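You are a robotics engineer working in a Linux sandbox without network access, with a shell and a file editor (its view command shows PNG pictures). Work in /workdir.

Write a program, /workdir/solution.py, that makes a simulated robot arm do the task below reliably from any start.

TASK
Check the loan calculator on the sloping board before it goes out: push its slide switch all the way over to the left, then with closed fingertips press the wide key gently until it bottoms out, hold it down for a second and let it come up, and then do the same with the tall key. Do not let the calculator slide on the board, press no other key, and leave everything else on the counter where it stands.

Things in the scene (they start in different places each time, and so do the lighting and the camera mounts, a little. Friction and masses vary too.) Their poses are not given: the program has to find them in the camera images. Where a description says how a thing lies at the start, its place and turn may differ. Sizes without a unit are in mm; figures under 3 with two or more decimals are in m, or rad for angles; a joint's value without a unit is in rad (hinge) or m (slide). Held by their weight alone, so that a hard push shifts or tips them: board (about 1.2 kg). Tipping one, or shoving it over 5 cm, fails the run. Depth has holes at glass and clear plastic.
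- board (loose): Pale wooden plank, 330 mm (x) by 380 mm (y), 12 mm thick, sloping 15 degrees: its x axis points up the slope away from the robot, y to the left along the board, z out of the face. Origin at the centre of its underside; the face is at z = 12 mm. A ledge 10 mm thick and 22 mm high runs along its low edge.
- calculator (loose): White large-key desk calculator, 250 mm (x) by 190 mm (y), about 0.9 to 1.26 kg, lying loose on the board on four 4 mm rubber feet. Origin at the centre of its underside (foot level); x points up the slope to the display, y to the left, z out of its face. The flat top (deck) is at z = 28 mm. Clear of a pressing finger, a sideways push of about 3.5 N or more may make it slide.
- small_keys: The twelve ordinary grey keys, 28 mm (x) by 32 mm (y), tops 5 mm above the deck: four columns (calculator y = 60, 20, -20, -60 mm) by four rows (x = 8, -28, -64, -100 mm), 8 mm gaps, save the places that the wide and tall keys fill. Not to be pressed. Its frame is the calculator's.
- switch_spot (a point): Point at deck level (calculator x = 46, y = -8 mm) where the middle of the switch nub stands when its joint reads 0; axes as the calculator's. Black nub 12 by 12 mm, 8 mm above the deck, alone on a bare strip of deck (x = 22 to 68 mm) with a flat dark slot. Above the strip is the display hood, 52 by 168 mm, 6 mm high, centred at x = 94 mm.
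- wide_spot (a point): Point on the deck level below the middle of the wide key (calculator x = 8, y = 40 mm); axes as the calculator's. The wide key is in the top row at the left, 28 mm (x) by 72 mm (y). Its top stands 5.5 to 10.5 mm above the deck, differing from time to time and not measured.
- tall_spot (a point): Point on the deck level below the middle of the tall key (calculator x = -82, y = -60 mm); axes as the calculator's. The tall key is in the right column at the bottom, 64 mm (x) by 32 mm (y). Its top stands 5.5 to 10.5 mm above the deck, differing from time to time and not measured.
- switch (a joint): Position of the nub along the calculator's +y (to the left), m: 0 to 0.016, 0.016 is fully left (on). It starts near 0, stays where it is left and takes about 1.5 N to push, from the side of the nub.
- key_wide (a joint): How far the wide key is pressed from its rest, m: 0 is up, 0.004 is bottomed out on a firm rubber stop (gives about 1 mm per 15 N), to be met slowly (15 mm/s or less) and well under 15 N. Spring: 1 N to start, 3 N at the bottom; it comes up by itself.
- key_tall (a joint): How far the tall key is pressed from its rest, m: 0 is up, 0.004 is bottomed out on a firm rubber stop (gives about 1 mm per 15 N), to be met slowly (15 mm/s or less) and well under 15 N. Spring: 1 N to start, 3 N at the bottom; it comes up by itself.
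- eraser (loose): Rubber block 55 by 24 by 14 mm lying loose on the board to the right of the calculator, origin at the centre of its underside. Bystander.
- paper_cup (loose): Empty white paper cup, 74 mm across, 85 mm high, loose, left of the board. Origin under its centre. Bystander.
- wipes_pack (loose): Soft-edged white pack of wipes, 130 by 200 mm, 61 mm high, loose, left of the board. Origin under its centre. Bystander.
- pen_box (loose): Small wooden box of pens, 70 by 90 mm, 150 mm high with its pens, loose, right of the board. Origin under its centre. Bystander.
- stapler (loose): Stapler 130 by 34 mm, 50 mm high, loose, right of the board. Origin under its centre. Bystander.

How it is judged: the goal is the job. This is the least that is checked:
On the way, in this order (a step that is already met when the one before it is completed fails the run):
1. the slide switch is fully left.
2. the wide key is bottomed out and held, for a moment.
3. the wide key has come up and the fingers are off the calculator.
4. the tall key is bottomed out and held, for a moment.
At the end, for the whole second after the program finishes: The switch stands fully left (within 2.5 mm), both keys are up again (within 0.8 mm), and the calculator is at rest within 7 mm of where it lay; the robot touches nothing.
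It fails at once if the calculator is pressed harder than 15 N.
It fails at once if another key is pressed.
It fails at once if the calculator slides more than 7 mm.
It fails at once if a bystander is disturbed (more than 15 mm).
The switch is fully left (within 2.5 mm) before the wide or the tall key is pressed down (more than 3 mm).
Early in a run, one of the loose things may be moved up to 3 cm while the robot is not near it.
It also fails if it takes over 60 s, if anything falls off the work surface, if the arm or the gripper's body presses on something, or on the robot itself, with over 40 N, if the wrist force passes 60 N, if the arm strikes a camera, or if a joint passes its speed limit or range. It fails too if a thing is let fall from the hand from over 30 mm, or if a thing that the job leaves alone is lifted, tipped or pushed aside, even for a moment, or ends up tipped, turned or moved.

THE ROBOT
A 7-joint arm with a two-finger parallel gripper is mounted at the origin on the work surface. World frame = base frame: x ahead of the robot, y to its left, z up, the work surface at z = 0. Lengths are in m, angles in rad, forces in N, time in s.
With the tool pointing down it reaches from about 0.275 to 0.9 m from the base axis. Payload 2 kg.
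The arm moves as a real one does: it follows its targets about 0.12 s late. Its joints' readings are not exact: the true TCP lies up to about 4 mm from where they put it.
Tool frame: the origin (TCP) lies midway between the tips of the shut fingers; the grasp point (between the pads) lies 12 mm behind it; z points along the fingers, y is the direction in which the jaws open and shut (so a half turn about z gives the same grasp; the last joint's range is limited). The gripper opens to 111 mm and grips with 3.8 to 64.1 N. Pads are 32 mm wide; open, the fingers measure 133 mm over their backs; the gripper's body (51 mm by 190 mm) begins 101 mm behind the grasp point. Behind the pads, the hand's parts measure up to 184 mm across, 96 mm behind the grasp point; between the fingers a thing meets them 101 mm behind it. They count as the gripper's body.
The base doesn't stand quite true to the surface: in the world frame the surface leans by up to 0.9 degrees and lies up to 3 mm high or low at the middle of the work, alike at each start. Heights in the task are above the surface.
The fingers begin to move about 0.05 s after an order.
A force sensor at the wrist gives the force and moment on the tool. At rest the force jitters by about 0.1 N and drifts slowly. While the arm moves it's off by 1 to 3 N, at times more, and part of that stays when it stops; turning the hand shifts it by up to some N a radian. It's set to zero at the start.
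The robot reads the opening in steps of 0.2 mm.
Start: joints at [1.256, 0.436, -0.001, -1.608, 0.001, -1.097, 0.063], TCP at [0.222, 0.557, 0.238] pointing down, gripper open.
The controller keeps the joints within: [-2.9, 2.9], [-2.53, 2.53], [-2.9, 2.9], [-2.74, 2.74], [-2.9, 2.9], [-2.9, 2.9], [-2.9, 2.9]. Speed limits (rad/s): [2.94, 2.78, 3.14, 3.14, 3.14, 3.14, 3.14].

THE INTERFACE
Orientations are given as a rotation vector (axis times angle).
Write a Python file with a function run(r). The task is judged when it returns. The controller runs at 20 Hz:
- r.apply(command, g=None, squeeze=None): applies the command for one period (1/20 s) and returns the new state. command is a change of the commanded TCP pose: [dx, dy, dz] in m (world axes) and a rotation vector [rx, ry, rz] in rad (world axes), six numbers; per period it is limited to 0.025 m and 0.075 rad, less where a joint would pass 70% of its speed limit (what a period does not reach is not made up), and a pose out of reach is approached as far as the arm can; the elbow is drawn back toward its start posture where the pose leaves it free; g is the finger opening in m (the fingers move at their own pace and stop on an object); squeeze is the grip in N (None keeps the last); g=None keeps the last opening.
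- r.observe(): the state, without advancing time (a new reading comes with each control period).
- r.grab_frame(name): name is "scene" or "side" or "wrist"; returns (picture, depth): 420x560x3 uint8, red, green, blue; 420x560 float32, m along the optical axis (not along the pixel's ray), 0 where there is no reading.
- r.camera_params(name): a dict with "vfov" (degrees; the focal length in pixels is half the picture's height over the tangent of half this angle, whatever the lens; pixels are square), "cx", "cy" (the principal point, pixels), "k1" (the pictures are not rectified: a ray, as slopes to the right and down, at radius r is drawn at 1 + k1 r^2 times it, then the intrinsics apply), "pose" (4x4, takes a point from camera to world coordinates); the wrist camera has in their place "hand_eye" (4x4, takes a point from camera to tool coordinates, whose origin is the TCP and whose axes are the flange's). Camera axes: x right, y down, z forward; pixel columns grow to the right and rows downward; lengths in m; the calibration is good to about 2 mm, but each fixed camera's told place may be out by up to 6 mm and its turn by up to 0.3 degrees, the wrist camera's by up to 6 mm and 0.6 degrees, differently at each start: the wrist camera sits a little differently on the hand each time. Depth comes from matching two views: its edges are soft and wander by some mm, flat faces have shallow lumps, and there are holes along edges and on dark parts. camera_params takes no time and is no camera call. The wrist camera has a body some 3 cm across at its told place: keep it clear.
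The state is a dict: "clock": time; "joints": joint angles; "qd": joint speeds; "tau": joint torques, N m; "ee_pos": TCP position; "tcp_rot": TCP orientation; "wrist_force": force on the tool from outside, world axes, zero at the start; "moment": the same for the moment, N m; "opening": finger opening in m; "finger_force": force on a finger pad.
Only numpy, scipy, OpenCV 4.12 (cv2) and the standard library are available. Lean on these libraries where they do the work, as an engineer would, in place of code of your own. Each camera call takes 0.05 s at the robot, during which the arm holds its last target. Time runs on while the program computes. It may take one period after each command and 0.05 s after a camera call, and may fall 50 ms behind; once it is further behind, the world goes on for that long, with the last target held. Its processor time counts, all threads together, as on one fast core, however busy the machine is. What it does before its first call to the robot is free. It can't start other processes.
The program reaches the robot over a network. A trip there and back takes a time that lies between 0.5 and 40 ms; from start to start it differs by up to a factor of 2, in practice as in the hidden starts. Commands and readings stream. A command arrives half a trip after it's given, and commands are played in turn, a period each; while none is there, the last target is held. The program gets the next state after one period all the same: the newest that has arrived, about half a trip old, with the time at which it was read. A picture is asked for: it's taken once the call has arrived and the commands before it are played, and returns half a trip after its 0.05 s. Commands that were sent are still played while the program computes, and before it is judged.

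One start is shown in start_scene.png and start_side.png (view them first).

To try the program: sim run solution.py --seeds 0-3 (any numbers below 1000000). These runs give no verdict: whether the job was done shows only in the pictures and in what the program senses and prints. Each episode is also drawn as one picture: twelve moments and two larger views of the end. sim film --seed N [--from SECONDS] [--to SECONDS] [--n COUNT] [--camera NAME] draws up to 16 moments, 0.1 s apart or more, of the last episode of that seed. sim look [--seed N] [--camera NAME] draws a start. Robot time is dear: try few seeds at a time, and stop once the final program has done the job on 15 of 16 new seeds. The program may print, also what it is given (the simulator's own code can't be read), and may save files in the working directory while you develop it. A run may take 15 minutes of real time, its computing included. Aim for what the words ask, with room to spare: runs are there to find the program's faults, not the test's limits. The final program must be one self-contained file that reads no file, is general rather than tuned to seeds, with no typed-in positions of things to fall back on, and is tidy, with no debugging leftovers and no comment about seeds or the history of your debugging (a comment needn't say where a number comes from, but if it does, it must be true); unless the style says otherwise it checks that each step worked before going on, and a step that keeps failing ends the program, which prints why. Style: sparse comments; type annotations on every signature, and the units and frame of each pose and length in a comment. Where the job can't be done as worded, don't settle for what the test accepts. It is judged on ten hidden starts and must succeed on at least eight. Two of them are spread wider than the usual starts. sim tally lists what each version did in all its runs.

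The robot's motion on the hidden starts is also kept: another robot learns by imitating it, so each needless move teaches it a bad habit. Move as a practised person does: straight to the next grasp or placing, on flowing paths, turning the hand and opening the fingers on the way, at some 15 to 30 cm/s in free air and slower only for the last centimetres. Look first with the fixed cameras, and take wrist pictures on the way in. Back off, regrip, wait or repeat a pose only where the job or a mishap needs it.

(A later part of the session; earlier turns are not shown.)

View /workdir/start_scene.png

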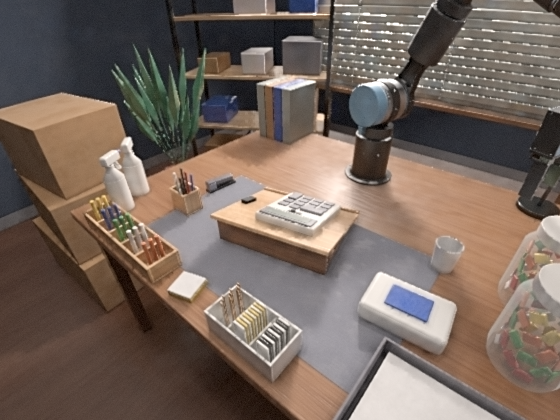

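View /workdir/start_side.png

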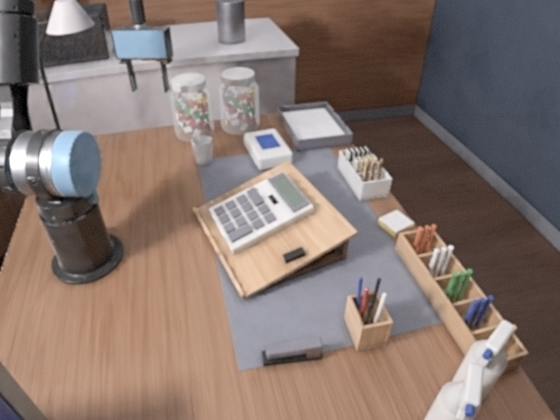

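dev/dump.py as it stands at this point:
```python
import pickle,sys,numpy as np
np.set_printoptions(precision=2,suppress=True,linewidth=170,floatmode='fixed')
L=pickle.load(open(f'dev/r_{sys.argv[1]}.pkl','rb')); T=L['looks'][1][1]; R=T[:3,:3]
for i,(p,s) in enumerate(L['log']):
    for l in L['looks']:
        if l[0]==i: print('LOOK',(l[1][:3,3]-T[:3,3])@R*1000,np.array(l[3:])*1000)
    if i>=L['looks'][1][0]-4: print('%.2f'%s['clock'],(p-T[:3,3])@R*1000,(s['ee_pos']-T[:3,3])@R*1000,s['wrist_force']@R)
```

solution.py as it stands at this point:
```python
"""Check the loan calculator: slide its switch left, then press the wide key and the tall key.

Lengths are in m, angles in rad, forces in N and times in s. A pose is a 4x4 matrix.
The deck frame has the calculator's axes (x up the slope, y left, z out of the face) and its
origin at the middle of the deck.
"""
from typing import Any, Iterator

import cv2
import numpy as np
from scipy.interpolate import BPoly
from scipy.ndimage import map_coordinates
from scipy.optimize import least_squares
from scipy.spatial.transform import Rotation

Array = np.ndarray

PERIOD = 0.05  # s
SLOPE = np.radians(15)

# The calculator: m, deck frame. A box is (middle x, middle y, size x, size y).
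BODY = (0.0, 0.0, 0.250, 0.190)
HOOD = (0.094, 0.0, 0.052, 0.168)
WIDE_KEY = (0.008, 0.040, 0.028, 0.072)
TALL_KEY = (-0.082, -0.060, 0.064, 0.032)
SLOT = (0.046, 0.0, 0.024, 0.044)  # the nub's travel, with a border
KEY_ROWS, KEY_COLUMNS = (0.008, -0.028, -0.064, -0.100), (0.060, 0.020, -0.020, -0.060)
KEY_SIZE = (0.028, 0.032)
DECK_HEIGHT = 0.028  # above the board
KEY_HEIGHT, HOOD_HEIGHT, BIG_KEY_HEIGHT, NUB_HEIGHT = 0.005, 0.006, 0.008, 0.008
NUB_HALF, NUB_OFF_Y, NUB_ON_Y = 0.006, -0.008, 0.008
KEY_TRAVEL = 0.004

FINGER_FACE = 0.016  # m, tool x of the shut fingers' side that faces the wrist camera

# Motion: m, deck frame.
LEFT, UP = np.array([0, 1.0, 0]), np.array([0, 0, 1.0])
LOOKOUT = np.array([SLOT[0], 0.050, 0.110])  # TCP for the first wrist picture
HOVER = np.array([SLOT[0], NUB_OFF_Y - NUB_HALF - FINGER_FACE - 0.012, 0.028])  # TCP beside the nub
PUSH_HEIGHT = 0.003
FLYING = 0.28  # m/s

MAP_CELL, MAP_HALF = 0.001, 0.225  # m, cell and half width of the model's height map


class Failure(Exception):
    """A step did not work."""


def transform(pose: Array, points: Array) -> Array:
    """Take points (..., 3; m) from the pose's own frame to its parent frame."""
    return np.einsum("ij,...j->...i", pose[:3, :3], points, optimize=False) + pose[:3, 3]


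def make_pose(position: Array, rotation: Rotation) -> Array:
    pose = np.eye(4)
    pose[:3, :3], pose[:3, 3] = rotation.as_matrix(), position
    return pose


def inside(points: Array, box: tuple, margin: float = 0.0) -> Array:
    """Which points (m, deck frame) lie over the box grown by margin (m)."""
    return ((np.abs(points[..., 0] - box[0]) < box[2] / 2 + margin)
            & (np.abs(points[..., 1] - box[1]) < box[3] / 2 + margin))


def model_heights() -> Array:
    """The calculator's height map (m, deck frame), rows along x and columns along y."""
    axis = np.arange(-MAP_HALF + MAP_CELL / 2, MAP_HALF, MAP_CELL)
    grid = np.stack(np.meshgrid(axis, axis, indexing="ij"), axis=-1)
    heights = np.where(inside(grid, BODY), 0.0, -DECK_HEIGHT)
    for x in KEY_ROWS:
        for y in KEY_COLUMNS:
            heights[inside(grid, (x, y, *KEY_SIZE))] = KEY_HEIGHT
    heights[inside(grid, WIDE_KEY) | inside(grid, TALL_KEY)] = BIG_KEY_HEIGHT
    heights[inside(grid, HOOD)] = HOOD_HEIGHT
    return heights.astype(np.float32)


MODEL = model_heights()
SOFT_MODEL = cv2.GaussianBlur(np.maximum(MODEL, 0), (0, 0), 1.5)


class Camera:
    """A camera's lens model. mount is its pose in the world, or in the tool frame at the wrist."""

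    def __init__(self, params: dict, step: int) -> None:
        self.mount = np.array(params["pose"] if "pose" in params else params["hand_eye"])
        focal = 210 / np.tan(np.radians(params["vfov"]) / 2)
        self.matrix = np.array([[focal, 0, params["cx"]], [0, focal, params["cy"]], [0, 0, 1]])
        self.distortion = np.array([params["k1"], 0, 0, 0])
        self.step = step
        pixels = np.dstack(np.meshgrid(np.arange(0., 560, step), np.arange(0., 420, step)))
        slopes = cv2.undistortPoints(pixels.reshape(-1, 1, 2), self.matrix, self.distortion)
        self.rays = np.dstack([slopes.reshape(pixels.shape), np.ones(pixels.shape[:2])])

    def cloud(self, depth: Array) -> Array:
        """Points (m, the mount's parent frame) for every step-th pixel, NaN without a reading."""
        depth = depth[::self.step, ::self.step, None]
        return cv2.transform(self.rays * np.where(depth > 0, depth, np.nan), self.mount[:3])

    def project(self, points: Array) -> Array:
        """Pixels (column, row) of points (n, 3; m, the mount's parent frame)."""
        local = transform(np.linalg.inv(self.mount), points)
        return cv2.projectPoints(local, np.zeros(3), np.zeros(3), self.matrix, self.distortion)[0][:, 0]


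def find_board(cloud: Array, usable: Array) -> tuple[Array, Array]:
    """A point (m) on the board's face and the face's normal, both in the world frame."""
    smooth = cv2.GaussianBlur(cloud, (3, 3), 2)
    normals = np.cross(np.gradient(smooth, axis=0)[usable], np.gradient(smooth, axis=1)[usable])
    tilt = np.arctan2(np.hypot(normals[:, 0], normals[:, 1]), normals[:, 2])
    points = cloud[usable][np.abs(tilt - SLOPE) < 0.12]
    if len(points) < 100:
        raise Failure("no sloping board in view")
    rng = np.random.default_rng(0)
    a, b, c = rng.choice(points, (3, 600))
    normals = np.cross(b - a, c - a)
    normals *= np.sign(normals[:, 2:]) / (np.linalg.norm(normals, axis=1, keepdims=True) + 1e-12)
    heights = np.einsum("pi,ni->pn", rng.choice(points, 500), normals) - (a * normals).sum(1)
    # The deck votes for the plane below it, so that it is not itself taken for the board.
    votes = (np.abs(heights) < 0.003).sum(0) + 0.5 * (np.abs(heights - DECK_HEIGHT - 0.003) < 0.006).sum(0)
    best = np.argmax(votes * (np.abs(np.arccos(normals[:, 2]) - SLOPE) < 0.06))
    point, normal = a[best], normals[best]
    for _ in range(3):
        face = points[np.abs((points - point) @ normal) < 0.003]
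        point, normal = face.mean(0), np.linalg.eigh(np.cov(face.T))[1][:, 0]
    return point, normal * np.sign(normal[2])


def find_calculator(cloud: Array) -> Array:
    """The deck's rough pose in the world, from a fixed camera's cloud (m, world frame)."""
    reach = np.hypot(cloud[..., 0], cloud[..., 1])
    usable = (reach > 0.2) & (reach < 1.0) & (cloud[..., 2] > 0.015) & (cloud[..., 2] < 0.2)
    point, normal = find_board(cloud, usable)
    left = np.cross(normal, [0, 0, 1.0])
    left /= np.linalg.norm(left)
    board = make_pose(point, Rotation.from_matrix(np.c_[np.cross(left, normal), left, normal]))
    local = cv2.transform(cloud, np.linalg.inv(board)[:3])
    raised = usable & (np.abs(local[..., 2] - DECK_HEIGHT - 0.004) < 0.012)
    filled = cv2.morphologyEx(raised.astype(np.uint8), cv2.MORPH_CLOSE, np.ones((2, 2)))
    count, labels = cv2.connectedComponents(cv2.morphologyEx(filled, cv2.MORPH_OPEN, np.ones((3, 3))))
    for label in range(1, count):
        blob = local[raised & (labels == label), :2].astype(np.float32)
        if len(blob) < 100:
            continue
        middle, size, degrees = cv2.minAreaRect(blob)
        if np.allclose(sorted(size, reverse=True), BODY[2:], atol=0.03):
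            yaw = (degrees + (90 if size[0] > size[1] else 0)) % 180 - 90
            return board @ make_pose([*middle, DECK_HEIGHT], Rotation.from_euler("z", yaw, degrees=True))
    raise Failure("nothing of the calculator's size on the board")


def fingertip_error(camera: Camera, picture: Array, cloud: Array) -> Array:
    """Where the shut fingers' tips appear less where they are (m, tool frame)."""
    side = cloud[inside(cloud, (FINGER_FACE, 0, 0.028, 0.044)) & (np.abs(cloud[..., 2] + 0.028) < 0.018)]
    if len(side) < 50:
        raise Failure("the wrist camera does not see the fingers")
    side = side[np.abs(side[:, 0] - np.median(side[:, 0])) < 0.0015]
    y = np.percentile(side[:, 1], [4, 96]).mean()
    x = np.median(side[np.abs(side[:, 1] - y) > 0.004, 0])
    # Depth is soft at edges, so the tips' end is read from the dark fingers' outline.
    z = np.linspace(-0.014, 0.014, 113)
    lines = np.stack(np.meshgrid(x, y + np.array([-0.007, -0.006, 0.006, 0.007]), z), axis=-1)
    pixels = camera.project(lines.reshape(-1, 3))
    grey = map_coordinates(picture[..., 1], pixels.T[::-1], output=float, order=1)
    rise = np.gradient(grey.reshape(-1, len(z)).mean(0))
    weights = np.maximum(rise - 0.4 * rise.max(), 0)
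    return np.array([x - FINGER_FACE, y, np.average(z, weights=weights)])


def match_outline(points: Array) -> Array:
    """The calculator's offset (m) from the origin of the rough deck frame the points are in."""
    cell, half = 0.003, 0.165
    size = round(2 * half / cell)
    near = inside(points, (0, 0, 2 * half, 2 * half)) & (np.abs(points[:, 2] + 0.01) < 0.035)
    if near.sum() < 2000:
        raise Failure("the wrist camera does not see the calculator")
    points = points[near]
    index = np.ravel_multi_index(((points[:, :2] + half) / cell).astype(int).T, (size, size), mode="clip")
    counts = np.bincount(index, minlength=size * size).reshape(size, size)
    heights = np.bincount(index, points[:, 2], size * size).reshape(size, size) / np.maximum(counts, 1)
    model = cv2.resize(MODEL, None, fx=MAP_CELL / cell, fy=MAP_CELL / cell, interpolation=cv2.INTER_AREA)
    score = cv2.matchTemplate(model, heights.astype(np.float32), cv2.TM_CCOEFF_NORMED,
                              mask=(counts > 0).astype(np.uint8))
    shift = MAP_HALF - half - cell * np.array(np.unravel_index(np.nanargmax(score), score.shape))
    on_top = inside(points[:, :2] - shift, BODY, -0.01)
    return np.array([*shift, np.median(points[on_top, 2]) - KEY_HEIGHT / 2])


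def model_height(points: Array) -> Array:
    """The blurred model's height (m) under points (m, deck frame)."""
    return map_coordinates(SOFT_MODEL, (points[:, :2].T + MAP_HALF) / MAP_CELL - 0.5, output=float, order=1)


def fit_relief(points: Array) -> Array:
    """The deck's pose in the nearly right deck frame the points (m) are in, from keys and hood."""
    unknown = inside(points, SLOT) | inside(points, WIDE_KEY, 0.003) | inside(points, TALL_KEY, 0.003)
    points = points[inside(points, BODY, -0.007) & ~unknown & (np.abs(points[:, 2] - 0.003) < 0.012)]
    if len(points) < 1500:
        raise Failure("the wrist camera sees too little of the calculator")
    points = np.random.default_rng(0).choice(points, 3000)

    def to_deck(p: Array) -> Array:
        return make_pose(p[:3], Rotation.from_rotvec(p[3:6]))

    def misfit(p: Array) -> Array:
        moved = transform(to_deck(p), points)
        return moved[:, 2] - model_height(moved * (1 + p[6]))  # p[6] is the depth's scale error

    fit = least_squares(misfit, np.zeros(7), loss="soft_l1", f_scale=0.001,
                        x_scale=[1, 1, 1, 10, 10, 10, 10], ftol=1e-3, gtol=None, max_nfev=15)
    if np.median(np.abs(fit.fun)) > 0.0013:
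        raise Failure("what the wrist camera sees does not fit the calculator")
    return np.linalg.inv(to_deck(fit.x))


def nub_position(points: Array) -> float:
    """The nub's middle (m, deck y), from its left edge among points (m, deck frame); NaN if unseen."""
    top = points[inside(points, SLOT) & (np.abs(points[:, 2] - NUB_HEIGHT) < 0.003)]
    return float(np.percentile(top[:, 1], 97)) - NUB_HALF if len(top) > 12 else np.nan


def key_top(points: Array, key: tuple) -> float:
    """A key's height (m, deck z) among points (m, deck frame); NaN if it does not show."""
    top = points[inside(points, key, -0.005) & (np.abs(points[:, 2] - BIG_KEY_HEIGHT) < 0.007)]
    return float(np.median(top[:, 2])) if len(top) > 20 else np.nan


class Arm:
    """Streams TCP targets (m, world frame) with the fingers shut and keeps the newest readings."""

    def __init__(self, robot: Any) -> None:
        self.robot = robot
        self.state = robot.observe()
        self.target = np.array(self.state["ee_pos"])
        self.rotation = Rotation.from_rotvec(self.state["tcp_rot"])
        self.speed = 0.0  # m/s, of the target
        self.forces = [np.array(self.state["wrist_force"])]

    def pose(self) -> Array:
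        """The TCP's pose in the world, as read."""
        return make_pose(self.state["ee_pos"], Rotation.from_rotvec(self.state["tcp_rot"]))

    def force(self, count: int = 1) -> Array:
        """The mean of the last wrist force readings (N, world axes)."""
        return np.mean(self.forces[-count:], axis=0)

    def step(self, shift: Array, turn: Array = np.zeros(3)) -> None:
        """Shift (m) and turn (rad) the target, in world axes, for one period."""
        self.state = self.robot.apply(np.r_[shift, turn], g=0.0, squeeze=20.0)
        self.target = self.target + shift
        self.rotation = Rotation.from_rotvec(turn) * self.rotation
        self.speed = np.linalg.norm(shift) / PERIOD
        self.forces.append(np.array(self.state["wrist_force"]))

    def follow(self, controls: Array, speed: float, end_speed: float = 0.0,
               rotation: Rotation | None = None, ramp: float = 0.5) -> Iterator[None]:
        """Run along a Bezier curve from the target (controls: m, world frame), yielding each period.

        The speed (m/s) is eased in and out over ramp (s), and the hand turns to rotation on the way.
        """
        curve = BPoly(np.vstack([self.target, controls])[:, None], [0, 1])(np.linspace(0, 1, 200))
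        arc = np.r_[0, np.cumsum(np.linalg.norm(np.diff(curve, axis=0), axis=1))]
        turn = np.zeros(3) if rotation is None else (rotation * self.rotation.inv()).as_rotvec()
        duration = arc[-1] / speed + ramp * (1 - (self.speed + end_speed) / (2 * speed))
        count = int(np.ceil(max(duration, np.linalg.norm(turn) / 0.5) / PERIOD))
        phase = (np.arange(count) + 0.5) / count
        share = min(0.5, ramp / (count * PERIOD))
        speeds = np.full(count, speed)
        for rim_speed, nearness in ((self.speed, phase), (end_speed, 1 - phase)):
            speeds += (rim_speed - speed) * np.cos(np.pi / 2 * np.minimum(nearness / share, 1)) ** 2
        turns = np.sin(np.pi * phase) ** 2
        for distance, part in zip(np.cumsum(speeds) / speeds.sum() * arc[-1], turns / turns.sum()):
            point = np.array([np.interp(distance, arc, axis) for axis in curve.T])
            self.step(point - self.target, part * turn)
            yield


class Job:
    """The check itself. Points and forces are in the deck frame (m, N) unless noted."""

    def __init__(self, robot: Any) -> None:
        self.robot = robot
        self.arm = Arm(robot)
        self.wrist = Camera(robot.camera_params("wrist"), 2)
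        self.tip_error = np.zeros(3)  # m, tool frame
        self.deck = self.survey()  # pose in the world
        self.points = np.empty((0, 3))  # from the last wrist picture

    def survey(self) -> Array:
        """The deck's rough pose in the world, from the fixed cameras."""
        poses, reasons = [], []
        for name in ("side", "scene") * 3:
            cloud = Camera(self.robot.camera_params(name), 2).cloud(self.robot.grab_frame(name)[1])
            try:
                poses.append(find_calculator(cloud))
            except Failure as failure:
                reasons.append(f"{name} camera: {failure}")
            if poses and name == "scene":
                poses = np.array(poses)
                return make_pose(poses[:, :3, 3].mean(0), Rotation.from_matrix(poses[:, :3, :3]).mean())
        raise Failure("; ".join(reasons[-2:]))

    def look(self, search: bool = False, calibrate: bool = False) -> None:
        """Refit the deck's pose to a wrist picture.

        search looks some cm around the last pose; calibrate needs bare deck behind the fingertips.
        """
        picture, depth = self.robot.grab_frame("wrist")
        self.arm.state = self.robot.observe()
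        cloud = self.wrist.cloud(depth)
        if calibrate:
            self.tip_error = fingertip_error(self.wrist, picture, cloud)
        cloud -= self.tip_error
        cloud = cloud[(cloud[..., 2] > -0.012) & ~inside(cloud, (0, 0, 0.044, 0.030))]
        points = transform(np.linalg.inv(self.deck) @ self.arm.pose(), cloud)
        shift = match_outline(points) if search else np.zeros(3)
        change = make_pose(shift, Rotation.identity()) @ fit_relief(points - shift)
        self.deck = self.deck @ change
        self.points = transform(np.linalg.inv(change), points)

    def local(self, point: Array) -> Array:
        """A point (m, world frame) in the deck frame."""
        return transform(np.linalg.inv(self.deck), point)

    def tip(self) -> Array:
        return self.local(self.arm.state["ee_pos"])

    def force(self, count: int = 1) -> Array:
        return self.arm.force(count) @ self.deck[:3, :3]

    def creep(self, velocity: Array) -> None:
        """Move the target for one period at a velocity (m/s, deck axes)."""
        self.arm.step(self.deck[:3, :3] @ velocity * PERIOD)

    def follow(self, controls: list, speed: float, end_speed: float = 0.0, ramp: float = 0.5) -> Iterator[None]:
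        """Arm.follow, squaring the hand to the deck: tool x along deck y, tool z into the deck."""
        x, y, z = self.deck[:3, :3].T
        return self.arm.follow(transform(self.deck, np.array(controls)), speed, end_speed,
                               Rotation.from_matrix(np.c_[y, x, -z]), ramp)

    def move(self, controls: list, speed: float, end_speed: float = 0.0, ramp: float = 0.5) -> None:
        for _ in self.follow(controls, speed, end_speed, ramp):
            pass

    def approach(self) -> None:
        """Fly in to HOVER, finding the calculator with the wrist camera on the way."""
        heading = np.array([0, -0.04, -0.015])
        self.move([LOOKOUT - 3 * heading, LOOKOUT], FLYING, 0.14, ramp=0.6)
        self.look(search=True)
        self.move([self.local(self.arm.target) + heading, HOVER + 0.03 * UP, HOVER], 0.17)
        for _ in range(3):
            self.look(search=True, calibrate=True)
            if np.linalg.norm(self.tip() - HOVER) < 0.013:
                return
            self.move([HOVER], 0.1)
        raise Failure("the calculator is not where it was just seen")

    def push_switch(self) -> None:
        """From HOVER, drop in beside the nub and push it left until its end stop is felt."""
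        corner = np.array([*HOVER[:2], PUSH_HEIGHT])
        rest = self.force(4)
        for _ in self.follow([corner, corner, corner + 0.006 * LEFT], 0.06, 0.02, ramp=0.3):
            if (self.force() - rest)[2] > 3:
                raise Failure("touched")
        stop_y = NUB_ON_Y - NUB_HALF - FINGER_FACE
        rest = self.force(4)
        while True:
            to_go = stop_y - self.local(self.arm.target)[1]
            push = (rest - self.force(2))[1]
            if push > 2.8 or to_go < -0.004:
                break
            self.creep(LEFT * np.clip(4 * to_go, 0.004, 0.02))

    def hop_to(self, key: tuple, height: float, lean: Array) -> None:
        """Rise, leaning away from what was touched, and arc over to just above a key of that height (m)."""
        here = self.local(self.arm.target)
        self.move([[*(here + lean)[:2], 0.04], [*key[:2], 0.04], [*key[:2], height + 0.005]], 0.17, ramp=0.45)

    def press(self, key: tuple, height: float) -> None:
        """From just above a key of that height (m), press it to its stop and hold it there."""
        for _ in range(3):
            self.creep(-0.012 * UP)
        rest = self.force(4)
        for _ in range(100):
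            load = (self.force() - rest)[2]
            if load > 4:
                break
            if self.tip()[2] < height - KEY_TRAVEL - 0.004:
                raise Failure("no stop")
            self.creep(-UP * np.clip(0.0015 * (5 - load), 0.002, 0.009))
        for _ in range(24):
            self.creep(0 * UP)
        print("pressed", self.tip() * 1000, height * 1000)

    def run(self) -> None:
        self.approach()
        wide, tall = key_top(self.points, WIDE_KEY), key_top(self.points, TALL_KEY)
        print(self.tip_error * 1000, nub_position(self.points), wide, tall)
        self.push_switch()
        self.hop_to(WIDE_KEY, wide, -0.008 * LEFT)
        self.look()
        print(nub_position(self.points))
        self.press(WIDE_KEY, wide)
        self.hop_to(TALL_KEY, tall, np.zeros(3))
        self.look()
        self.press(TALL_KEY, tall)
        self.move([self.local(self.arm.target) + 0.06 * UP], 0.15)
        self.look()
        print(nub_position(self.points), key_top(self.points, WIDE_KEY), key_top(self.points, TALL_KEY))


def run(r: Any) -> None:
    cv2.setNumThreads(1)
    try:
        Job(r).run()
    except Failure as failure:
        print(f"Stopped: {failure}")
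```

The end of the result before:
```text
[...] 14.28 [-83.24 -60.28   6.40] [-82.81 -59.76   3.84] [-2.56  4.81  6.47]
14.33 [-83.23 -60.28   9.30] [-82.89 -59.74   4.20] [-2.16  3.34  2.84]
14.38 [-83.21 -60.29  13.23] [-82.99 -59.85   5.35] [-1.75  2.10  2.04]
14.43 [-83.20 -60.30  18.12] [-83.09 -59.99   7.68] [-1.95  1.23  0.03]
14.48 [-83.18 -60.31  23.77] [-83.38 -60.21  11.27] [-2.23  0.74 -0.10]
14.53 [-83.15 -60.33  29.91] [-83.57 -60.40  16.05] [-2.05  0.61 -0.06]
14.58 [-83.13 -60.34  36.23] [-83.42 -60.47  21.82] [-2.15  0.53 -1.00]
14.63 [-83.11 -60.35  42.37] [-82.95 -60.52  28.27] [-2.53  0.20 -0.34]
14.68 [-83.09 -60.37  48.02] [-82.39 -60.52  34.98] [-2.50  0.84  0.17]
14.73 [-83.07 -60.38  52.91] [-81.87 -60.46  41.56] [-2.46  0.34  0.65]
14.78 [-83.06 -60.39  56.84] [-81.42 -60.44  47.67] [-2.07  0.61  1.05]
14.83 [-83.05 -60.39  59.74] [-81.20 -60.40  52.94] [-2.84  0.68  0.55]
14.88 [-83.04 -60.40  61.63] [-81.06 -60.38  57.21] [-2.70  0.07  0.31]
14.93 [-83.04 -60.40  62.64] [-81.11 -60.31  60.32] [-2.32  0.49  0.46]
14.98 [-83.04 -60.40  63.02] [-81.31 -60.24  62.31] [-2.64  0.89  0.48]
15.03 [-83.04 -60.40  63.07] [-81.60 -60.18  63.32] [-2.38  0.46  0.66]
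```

```bash
cd /workdir; python3 - <<'E'
s=open('solution.py').read()
s=s.replace("from typing import Any, Iterator","from typing import Any, Iterator")
s=s.replace("KEY_TRAVEL = 0.004\n","BIG_KEY_RANGE, KEY_TRAVEL = (0.0055, 0.0105), 0.004\n")
s=s.replace("PUSH_HEIGHT = 0.003\nFLYING = 0.28  # m/s\n","""PUSH_HEIGHT = 0.004  # of the fingertips while they push the nub
HOP_HEIGHT = 0.040  # of the control points of an arc over the keys
FLYING = 0.28  # m/s
TRIES = 3

# Pressing: N along deck z. A key's spring gives 3 N at most, so more than that is its stop.
TOUCHING, BOTTOMED, TOO_HARD = 0.7, 4.3, 9.0
HOLD_TIME = 1.1  # s
""")
s=s.replace('''    def pose(self) -> Array:
        """The TCP's pose in the world, as read."""
        return make_pose(self.state["ee_pos"], Rotation.from_rotvec(self.state["tcp_rot"]))
''','''    def photograph(self) -> tuple[Array, Array, Array]:
        """A wrist picture, its depth (m) and the TCP's pose in the world when it was taken."""
        before = self.state
        picture, depth = self.robot.grab_frame("wrist")
        self.state = after = self.robot.observe()
        # The picture dates from the start of the call's period.
        weight = PERIOD / max(after["clock"] - before["clock"], PERIOD)
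        position = weight * before["ee_pos"] + (1 - weight) * after["ee_pos"]
        rotation = Rotation.from_rotvec([before["tcp_rot"], after["tcp_rot"]]).mean([weight, 1 - weight])
        return picture, depth, make_pose(position, rotation)
''')
s=s.replace('''        picture, depth = self.robot.grab_frame("wrist")
        self.arm.state = self.robot.observe()
        cloud = self.wrist''','''        picture, depth, tool = self.arm.photograph()
        cloud = self.wrist''').replace("@ self.arm.pose(), cloud)","@ tool, cloud)")
s=s.replace('''        self.deck = self.survey()  # pose in the world
        self.points = np.empty((0, 3))  # from the last wrist picture
''','''        self.push_height = PUSH_HEIGHT
        self.points = np.empty((0, 3))  # from the last wrist picture
        self.key_tops: dict[Box, float] = {}  # deck z of the wide and tall keys at rest
        self.deck = self.survey()  # pose in the world
''')
s=s.replace("Array = np.ndarray\n","Array = np.ndarray\nBox = tuple[float, float, float, float]  # m: middle x, middle y, size x, size y\n").replace(" A box is (middle x, middle y, size x, size y).","")
s=s.replace("box: tuple,","box: Box,").replace("key: tuple","key: Box")
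a=s.index("    def approach(self)")
s=s[:a]+'''    def aim(self) -> Array:
        return self.local(self.arm.target)

    def lift_off(self, height: float) -> None:
        """Rise straight off the deck to a height (m)."""
        self.move([[*self.aim()[:2], height]], 0.15, ramp=0.4)

    def approach(self) -> None:
        """Fly in to HOVER, finding the calculator with the wrist camera on the way."""
        heading = np.array([0, -0.04, -0.015])
        self.move([LOOKOUT - 3 * heading, LOOKOUT], FLYING, 0.14, ramp=0.6)
        try:
            self.look(search=True)
        except Failure as failure:
            print(f"Looking again: {failure}")
            self.lift_off(LOOKOUT[2] + 0.02)
            self.deck = self.survey()
        self.move([self.aim() + heading, HOVER + 0.03 * UP, HOVER], 0.17)

    def line_up(self) -> None:
        """At HOVER, measure the fingertips and the calculator in one picture."""
        for _ in range(TRIES):
            self.look(search=True, calibrate=True)
            if np.linalg.norm(self.tip() - HOVER) < 0.013:
                self.key_tops = {key: np.fmin(key_top(self.points, key), BIG_KEY_RANGE[1])
                                 for key in (WIDE_KEY, TALL_KEY)}
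                return
            self.move([HOVER], 0.1)
        raise Failure("the calculator is not where it was just seen")

    def push_nub(self) -> None:
        """From HOVER, drop in beside the nub and push it left until its end stop is felt."""
        corner = np.array([*HOVER[:2], self.push_height])
        rest = self.force(3)
        for _ in self.follow([corner, corner, corner + 0.006 * LEFT], 0.06, 0.02, ramp=0.3):
            if (self.force() - rest)[2] > 3.0:
                self.push_height = self.tip()[2] + 0.003
                raise Failure("the fingers met the calculator before the nub")
        for _ in range(3):
            self.creep(0.02 * LEFT)
        rest = self.force(5)
        end = NUB_ON_Y - NUB_HALF - FINGER_FACE
        sliding = []
        while (to_go := end - self.aim()[1]) > -0.004:
            push = (rest - self.force())[1]
            if 0.002 < to_go < 0.009:
                sliding.append(push)
            stopped = to_go <= 0.002 and push > max(np.median(sliding), 1.2) + 0.8
            if stopped or (rest - self.force(2))[1] > 3.2:
                # Let go sideways first: rising would drag the calculator up by the nub.
                for _ in range(2):
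                    self.creep(-0.02 * LEFT)
                if to_go > 0.004:
                    raise Failure("the nub stuck before the end of its travel")
                return
            self.creep(LEFT * np.clip(4 * to_go, 0.003, 0.02))
        self.push_height -= 0.0015
        raise Failure("the switch's end stop was not felt")

    def hop_to(self, key: Box, lean: float = 0.0) -> None:
        """Rise, leaning to the right by lean (m), arc over to just above a key and look."""
        start = self.aim() - lean * LEFT
        self.move([[*start[:2], HOP_HEIGHT], [*key[:2], HOP_HEIGHT], [*key[:2], self.key_tops[key] + 0.006]],
                  0.17, ramp=0.45)
        self.look()

    def check_switch(self) -> None:
        if nub_position(self.points) < NUB_ON_Y - 0.002:
            raise Failure("the switch is not fully left")

    def check_up(self, key: Box, name: str) -> None:
        if key_top(self.points, key) < self.key_tops[key] - 0.0015:
            raise Failure(f"the {name} key has not come up")

    def switch_on(self) -> None:
        """From HOVER, slide the switch left and end above the wide key."""
        for _ in range(TRIES):
            try:
                self.line_up()
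                self.push_nub()
                self.hop_to(WIDE_KEY, lean=0.01)
                self.check_switch()
                return
            except Failure as failure:
                print(f"Switch: {failure}")
                self.move([[*self.aim()[:2], HOP_HEIGHT], [*HOVER[:2], HOP_HEIGHT], HOVER], 0.1)
        raise Failure(f"the switch was not set in {TRIES} tries")

    def bottom_out(self) -> None:
        """From just above a key, press it to its stop, slowing as it resists, and hold it there."""
        for _ in range(3):
            self.creep(-0.014 * UP)
        rest = self.force(4)
        touched_at, held = -np.inf, 0.0
        for _ in range(round(6 / PERIOD)):
            load, height = self.force() - rest, self.tip()[2]
            if load[2] > TOUCHING:
                touched_at = max(touched_at, height)
            if height < BIG_KEY_RANGE[0] - KEY_TRAVEL - 0.003:
                raise Failure("its stop was not felt")
            if load[2] < BOTTOMED:
                held, speed = 0.0, np.clip(0.003 * (4 - load[2]), 0.0025, 0.013)
            else:
                held, speed = held + PERIOD, 0.0 if load[2] < TOO_HARD else -0.001
            if held >= HOLD_TIME:
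                if touched_at - height < 0.6 * KEY_TRAVEL:
                    raise Failure("it did not go down its full travel")
                return
            # Give way a little to sideways force, so that it does not build up.
            self.creep(np.array([*(0.00015 * load[:2]), -speed]))
        raise Failure("the force on it did not settle")

    def press(self, key: Box, name: str) -> None:
        """From just above a key, press and hold it; the next move lets it come up."""
        for _ in range(TRIES):
            try:
                if np.linalg.norm(self.aim()[:2] - key[:2]) > 0.004:
                    raise Failure("the fingers are not over its middle")
                self.bottom_out()
                return
            except Failure as failure:
                print(f"The {name} key: {failure}")
                self.hop_to(key)
        raise Failure(f"the {name} key was not pressed in {TRIES} tries")

    def run(self) -> None:
        self.approach()
        try:
            self.switch_on()
            self.press(WIDE_KEY, "wide")
            self.hop_to(TALL_KEY)
            self.check_up(WIDE_KEY, "wide")
            self.press(TALL_KEY, "tall")
        finally:
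            self.lift_off(0.06)
        self.look()
        self.check_up(TALL_KEY, "tall")
        self.check_switch()


def run(r: Any) -> None:
    cv2.setNumThreads(1)
    try:
        Job(r).run()
        print("Done: the switch is left, and both keys bottomed out and came up.")
    except Failure as failure:
        print(f"Stopped: {failure}")
'''
open('solution.py','w').write(s)
w=open('dev/wrap.txt').read()
w+='''
_L['marks']=[]
def _mark(n):
    f=getattr(Job,n)
    def g(self,*a,**k):
        i=len(_L['log'])
        try: return f(self,*a,**k)
        finally: _L['marks'].append((n,i,len(_L['log']),self.deck.copy()))
    setattr(Job,n,g)
_mark('push_nub'); _mark('bottom_out')
'''
open('dev/wrap.txt','w').write(w)
E
cat > dev/summ.py <<'E'
import pickle,sys,numpy as np
np.set_printoptions(precision=1,suppress=True,linewidth=200,floatmode='fixed')
for k in sys.argv[1:]:
    L=pickle.load(open(f'dev/r_{k}.pkl','rb')); lk=L['looks']; T=lk[1][1]; R=T[:3,:3]
    P=np.array([s['ee_pos'] for _,s in L['log']]); F=np.array([s['wrist_force'] for _,s in L['log']])@R; t=np.array([s['clock'] for _,s in L['log']]); q=np.array([s['joints'] for _,s in L['log']])
    Q=(P-T[:3,3])@R*1000
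    print(k,'pos',T[:3,3]*1000,'yaw %.0f'%np.degrees(np.arctan2(R[1,0],R[0,0])),'tiperr',lk[1][2]*1000,'vmax %.2f'%(np.linalg.norm(np.diff(P,axis=0),axis=1)/np.diff(t)).max(),'q6max %.2f q7min %.2f'%(q[:,5].max(),q[:,6].min()),'maxdt %.2f'%np.diff(t).max())
    print('   deck shifts',*[(l[1][:3,3]-T[:3,3])@R*1000 for l in lk[:1]+lk[2:]],'nub',np.array([l[3] for l in lk[1:]])*1000)
    j=0
    for n,a,b,D in L['marks']:
        if n=='push_nub':
            i0=a+np.argmax(Q[a:b,1]>-35); f=F[i0-2:i0+3].mean(0)-F[i0:b+5]; y=Q[i0:b+5,1]
            print('   push: plateau %.1f early-peak %.1f peak %.1f stop_y %.1f zmin %.1f z %.1f'%(np.median(f[(y>-23)&(y<-16),1]),f[y<-17,1].max(),f[:,1].max(),y.max(),Q[a:b,2].min(),Q[b-3,2]))
        else:
            f=F[a:b]-F[a:a+4].mean(0); z=Q[a:b,2]; h=lk[1][4+min(j,1)]*1000; j+=1
            ib=np.argmax(f[:,2]>4.3); ic=np.argmax(f[:,2]>.7)
            print('   key: h %.1f touch-h %.1f end-(h-4.2) %.1f hold %.1f..%.1f lat %.1f v@stop %.1f dur %.1f held %.2f xy'%(h,z[ic]-h,z[-1]-h+4.2,f[-18:,2].min(),f[:,2].max(),np.linalg.norm(f[:,:2],axis=1).max(),(z[ib-4]-z[ib-1])/.15,t[b-1]-t[a],t[b-1]-t[a+ib]),Q[b-1,:2])
E
cat > dev/go.sh <<'E'
cd /workdir; cat solution.py dev/wrap.txt > dev/w.py; sim run dev/w.py --seeds $1 > dev/out; grep -v -e drawn -e printed: dev/out | sed 's/(forces.*limit)//'; python3 dev/summ.py $(grep -oP 'log \K\d+' dev/out); grep drawn dev/out | tail -1
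E
sh dev/go.sh 0-5
```

```text
seed 0: ran (15.9 s)
  peaks : {'wrist_N': 7.42, 'joint_speed': 0.35}
    Done: the switch is left, and both keys bottomed out and came up.
    log 59162
seed 1: ran (16.11 s, 0.05 s of it while the program computed)
  peaks : {'wrist_N': 8.35, 'joint_speed': 0.29}
    Done: the switch is left, and both keys bottomed out and came up.
    log 56244
seed 2: ran (15.51 s)
  peaks : {'wrist_N': 9.46, 'joint_speed': 0.22}
    Done: the switch is left, and both keys bottomed out and came up.
    log 21111
seed 3: ran (15.89 s)
  peaks : {'wrist_N': 10.42, 'joint_speed': 0.31}
    Done: the switch is left, and both keys bottomed out and came up.
    log 54711
seed 4: ran (16.16 s)
  peaks : {'wrist_N': 9.99, 'joint_speed': 0.21}
    Done: the switch is left, and both keys bottomed out and came up.
    log 13984
seed 5: ran (15.78 s)
  peaks : {'wrist_N': 7.62, 'joint_speed': 0.24}
    Done: the switch is left, and both keys bottomed out and came up.
    log 87036
6 run
59162 pos [550.9 108.7  87.0] yaw 21 tiperr [-3.9  2.5 -3.9] vmax 0.28 q6max -0.28 q7min -2.08 maxdt 0.12
   deck shifts [ 2.3 -5.2  3.9] [ 0.2 -0.0 -0.2] [-0.3  1.0 -1.1] [-0.5  0.7 -0.9] nub [-5.6  8.8  7.7  8.2]
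   push: plateau 1.8 early-peak 2.4 peak 3.3 stop_y -13.3 zmin 3.7 z 4.6
   key: h 7.3 touch-h 0.9 end-(h-4.2) 0.8 hold 7.0..7.4 lat 1.5 v@stop 2.7 dur 2.5 held 1.05 xy [ 8.7 40.3]
   key: h 7.2 touch-h 0.1 end-(h-4.2) 0.3 hold 6.5..7.0 lat 3.2 v@stop 3.7 dur 2.2 held 1.05 xy [-81.2 -59.3]
56244 pos [538.2 -10.7  83.7] yaw 5 tiperr [-3.2 -2.8 -2.6] vmax 0.29 q6max -0.23 q7min -2.05 maxdt 0.11
   deck shifts [-2.4 -3.5  3.1] [ 0.4 -0.0  0.3] [-0.1  0.8 -0.1] [-0.1  0.5 -0.2] nub [-7.8  8.4  7.9  7.4]
   push: plateau 1.3 early-peak 1.7 peak 4.1 stop_y -13.5 zmin 3.8 z 4.8
   key: h 5.6 touch-h 0.3 end-(h-4.2) 0.6 hold 7.3..8.4 lat 1.2 v@stop 4.2 dur 2.2 held 1.05 xy [ 8.5 40.4]
   key: h 8.0 touch-h 0.6 end-(h-4.2) 0.6 hold 6.4..7.2 lat 3.2 v@stop 2.8 dur 2.3 held 1.05 xy [-81.5 -58.9]
21111 pos [521.7  15.9  85.6] yaw -10 tiperr [-5.1  2.3 -0.3] vmax 0.28 q6max -0.15 q7min -1.52 maxdt 0.11
   deck shifts [ 2.4 -5.5  0.2] [-0.3 -0.7  0.3] [ 0.1 -0.2  0.9] [ 0.3 -0.3  0.7] nub [-7.4  8.7  7.1  8.4]
   push: plateau 1.7 early-peak 2.0 peak 2.8 stop_y -13.8 zmin 3.8 z 4.7
   key: h 9.9 touch-h 0.7 end-(h-4.2) 0.8 hold 8.1..9.1 lat 1.1 v@stop 4.7 dur 2.2 held 1.05 xy [ 8.3 40.3]
   key: h 9.6 touch-h 1.8 end-(h-4.2) 1.5 hold 7.9..8.9 lat 2.7 v@stop 3.8 dur 2.2 held 1.05 xy [-82.1 -60.0]
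54711 pos [543.2 -67.9  81.7] yaw 4 tiperr [-0.6  1.1 -3.8] vmax 0.29 q6max -0.29 q7min -2.22 maxdt 0.12
   deck shifts [ 0.9 -2.7  3.9] [ 0.2 -0.7  0.1] [ 0.2  0.4 -0.6] [ 0.1  0.3 -0.5] nub [-8.5  8.4  7.6  7.3]
   push: plateau 1.5 early-peak 1.8 peak 4.5 stop_y -13.7 zmin 3.8 z 4.7
   key: h 7.1 touch-h 0.5 end-(h-4.2) 0.4 hold 8.9..10.4 lat 1.2 v@stop 6.1 dur 2.1 held 1.05 xy [ 8.6 40.4]
   key: h 8.7 touch-h 0.0 end-(h-4.2) 0.3 hold 7.7..8.7 lat 4.0 v@stop 4.3 dur 2.2 held 1.05 xy [-81.5 -59.3]
13984 pos [584.9 -43.7  83.9] yaw -11 tiperr [0.6 1.2 2.4] vmax 0.29 q6max -0.24 q7min -1.61 maxdt 0.12
   deck shifts [ 1.8 -0.1 -2.1] [ 0.6 -0.0  0.5] [-0.1  0.9 -0.0] [-0.2  0.9 -0.3] nub [-7.3  8.4  7.6  8.1]
   push: plateau 2.0 early-peak 2.2 peak 4.7 stop_y -13.4 zmin 3.7 z 4.9
   key: h 9.5 touch-h 1.1 end-(h-4.2) 1.1 hold 7.0..8.2 lat 1.1 v@stop 3.1 dur 2.2 held 1.05 xy [ 8.4 40.3]
   key: h 8.1 touch-h 1.2 end-(h-4.2) 1.2 hold 7.4..8.3 lat 6.1 v@stop 5.2 dur 2.2 held 1.05 xy [-81.6 -59.0]
87036 pos [610.6  57.7  81.6] yaw 1 tiperr [3.6 2.3 1.8] vmax 0.28 q6max -0.27 q7min -1.72 maxdt 0.12
   deck shifts [ 2.3  1.7 -2.4] [-0.4 -1.1  0.1] [ 0.2 -0.3  0.5] [ 0.4 -0.3  0.2] nub [-5.8  9.0  7.8  7.6]
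   push: plateau 2.3 early-peak 2.4 peak 3.4 stop_y -13.8 zmin 3.6 z 4.9
   key: h 10.6 touch-h 0.1 end-(h-4.2) 0.3 hold 6.8..7.5 lat 1.8 v@stop 4.3 dur 2.3 held 1.05 xy [ 8.5 40.0]
   key: h 7.1 touch-h 0.6 end-(h-4.2) 0.9 hold 6.9..7.7 lat 2.3 v@stop 4.0 dur 2.2 held 1.05 xy [-82.1 -60.4]
seed 5 drawn, picture: /workdir/pics/film_18_5.png
```

```bash
cd /workdir; python3 dev/dump.py 13984 | sed -n 36,66p; (cat solution.py; cat <<'E'
def run(r):
    np.set_printoptions(precision=2,suppress=True,linewidth=200)
    arm=Arm(r); Z=Rotation.from_euler('z',80,degrees=True)
    for yaw,cyaw in ((25,0),(0,0),(-25,0)):
        D=Z*Rotation.from_euler('z',yaw,degrees=True)*Rotation.from_euler('y',-15,degrees=True)
        x,y,z=D.as_matrix().T; R=Rotation.from_matrix(np.c_[y,x,-z])
        for p in ([.52,0,.10],[.48,0.03,.09],[.38,-.06,.065],[.32,-.06,.065]):
            qd=0;e=0
            for _ in arm.follow([Z.apply(p)],.17,rotation=R): qd=max(qd,abs(arm.state['qd']).max())
            for _ in range(4): arm.step(np.zeros(3))
            s=arm.state
            print(yaw,p,s['joints'],'qd %.2f'%qd,(s['ee_pos']-arm.target)*1000,'%.2f'%np.degrees((Rotation.from_rotvec(s['tcp_rot'])*R.inv()).magnitude()))
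E
) > dev/sing.py; sim run dev/sing.py --seeds 0
```

View /workdir/pics/film_18_5.png

```text
5.80 [ 46.00 -20.00   4.00] [ 46.35 -22.14   5.04] [-0.91 -1.70 -1.67]
5.85 [ 46.00 -19.00   4.00] [ 46.46 -21.10   5.15] [-1.12 -1.76 -1.58]
5.90 [ 46.00 -18.00   4.00] [ 46.57 -20.04   5.24] [-1.03 -1.87 -1.23]
5.95 [ 46.00 -17.20   4.00] [ 46.61 -19.02   5.25] [-1.31 -1.92 -1.33]
6.00 [ 46.00 -16.56   4.00] [ 46.64 -18.05   5.19] [-1.02 -1.78 -0.38]
6.05 [ 46.00 -16.05   4.00] [ 46.63 -17.12   5.11] [-0.87 -1.35  0.37]
6.10 [ 46.00 -15.64   4.00] [ 46.67 -16.35   5.04] [-1.00 -1.34  0.78]
6.15 [ 46.00 -15.31   4.00] [ 46.72 -15.71   4.98] [-0.64 -1.56  0.40]
6.20 [ 46.00 -15.05   4.00] [ 46.73 -15.24   4.94] [-0.39 -1.44  0.94]
6.25 [ 46.00 -14.84   4.00] [ 46.74 -14.91   4.89] [-0.34 -1.77  1.26]
6.30 [ 46.00 -14.67   4.00] [ 46.78 -14.68   4.88] [-0.22 -1.76  1.44]
6.35 [ 46.00 -14.52   4.00] [ 46.77 -14.55   4.86] [-0.21 -2.07  1.44]
6.40 [ 46.00 -14.37   4.00] [ 46.76 -14.44   4.84] [ 0.18 -2.09  1.50]
6.45 [ 46.00 -14.22   4.00] [ 46.75 -14.37   4.84] [ 0.09 -1.89  1.32]
6.50 [ 46.00 -14.07   4.00] [ 46.77 -14.32   4.85] [-0.07 -1.82  1.36]
6.55 [ 46.00 -13.92   4.00] [ 46.74 -14.21   4.82] [ 0.01 -2.08  1.54]
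6.60 [ 46.00 -13.77   4.00] [ 46.74 -14.12   4.84] [ 0.02 -1.76  1.73]
6.65 [ 46.00 -13.62   4.00] [ 46.71 -14.01   4.82] [ 0.07 -1.98  1.73]
6.70 [ 46.00 -13.47   4.00] [ 46.75 -13.89   4.83] [ 0.10 -2.10  1.48]
6.75 [ 46.00 -13.32   4.00] [ 46.75 -13.79   4.83] [ 0.08 -1.91  1.39]
6.80 [ 46.00 -13.17   4.00] [ 46.73 -13.71   4.82] [ 0.10 -1.77  1.57]
6.85 [ 46.00 -13.02   4.00] [ 46.75 -13.58   4.85] [ 0.09 -2.28  1.43]
6.90 [ 46.00 -12.87   4.00] [ 46.76 -13.55   4.86] [ 0.30 -2.83  1.24]
6.95 [ 46.00 -13.87   4.00] [ 46.76 -13.50   4.85] [ 0.19 -3.37  1.36]
7.00 [ 46.00 -14.87   4.00] [ 46.76 -13.45   4.84] [ 0.03 -4.43  1.54]
7.05 [ 45.99 -15.12   4.96] [ 46.74 -13.46   4.81] [ 0.07 -4.18  2.89]
7.10 [ 45.94 -15.43   6.35] [ 46.75 -13.57   4.68] [ 0.52 -2.63  2.18]
7.15 [ 45.79 -15.76   8.52] [ 46.67 -13.61   4.69] [ 1.58 -1.57  0.30]
7.20 [ 45.35 -15.91  11.75] [ 46.26 -13.69   5.23] [ 0.91 -0.43 -0.83]
7.25 [ 44.30 -15.33  16.06] [ 45.33 -13.94   6.68] [ 0.38 -0.17 -0.95]
7.30 [ 42.28 -13.28  20.94] [ 44.53 -14.00   9.23] [ 1.28 -0.11 -0.86]
seed 0: ran (20.81 s)
  peaks (forces smoothed over 0.04 s; joint_speed as a share of its limit): {'wrist_N': 0.81, 'joint_speed': 0.32}
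  printed:
    25 [0.52, 0, 0.1] [ 1.2   0.36  0.23 -2.19  0.07 -0.36 -2.05] qd 0.98 [0.37 0.26 0.69] 0.07
    25 [0.48, 0.03, 0.09] [ 1.35  0.34  0.15 -2.27  0.15 -0.29 -2.06] qd 0.28 [0.53 0.24 1.18] 0.07
    25 [0.38, -0.06, 0.065] [ 0.95  0.28  0.28 -2.48  0.4  -0.19 -2.58] qd 0.59 [-0.06  0.31  0.71] 0.08
    25 [0.32, -0.06, 0.065] [ 0.81  0.21  0.38 -2.6   0.56 -0.16 -2.78] qd 0.39 [0.78 0.8  0.89] 0.07
    0 [0.52, 0, 0.1] [ 1.68  0.44 -0.25 -2.11  0.26 -0.35 -1.73] qd 0.99 [ 0.83 -0.22  0.32] 0.08
    0 [0.48, 0.03, 0.09] [ 1.77  0.42 -0.25 -2.21  0.23 -0.27 -1.63] qd 0.29 [0.84 0.67 0.91] 0.06
    0 [0.38, -0.06, 0.065] [ 1.31  0.31 -0.   -2.48  0.27 -0.09 -1.92] qd 0.63 [0.54 0.55 1.14] 0.09
    0 [0.32, -0.06, 0.065] [ 1.21  0.24  0.09 -2.62  0.31 -0.02 -1.98] qd 0.31 [0.82 0.98 0.99] 0.11
    -25 [0.52, 0, 0.1] [ 1.93  0.54 -0.47 -2.06  0.25 -0.38 -1.21] qd 0.93 [0.24 0.27 0.5 ] 0.07
    -25 [0.48, 0.03, 0.09] [ 2.03  0.51 -0.47 -2.16  0.19 -0.32 -1.07] qd 0.30 [0.55 0.79 0.99] 0.10
    -25 [0.38, -0.06, 0.065] [ 1.73  0.41 -0.33 -2.44  0.14 -0.08 -1.23] qd 0.40 [0.38 0.92 1.06] 0.14
    -25 [0.32, -0.06, 0.065] [ 1.77  0.36 -0.36 -2.57  0.18 -0.01 -1.26] qd 0.28 [0.19 1.03 0.86] 0.13
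seed 0 drawn, picture: /workdir/pics/film_19_0.png
1 run
```

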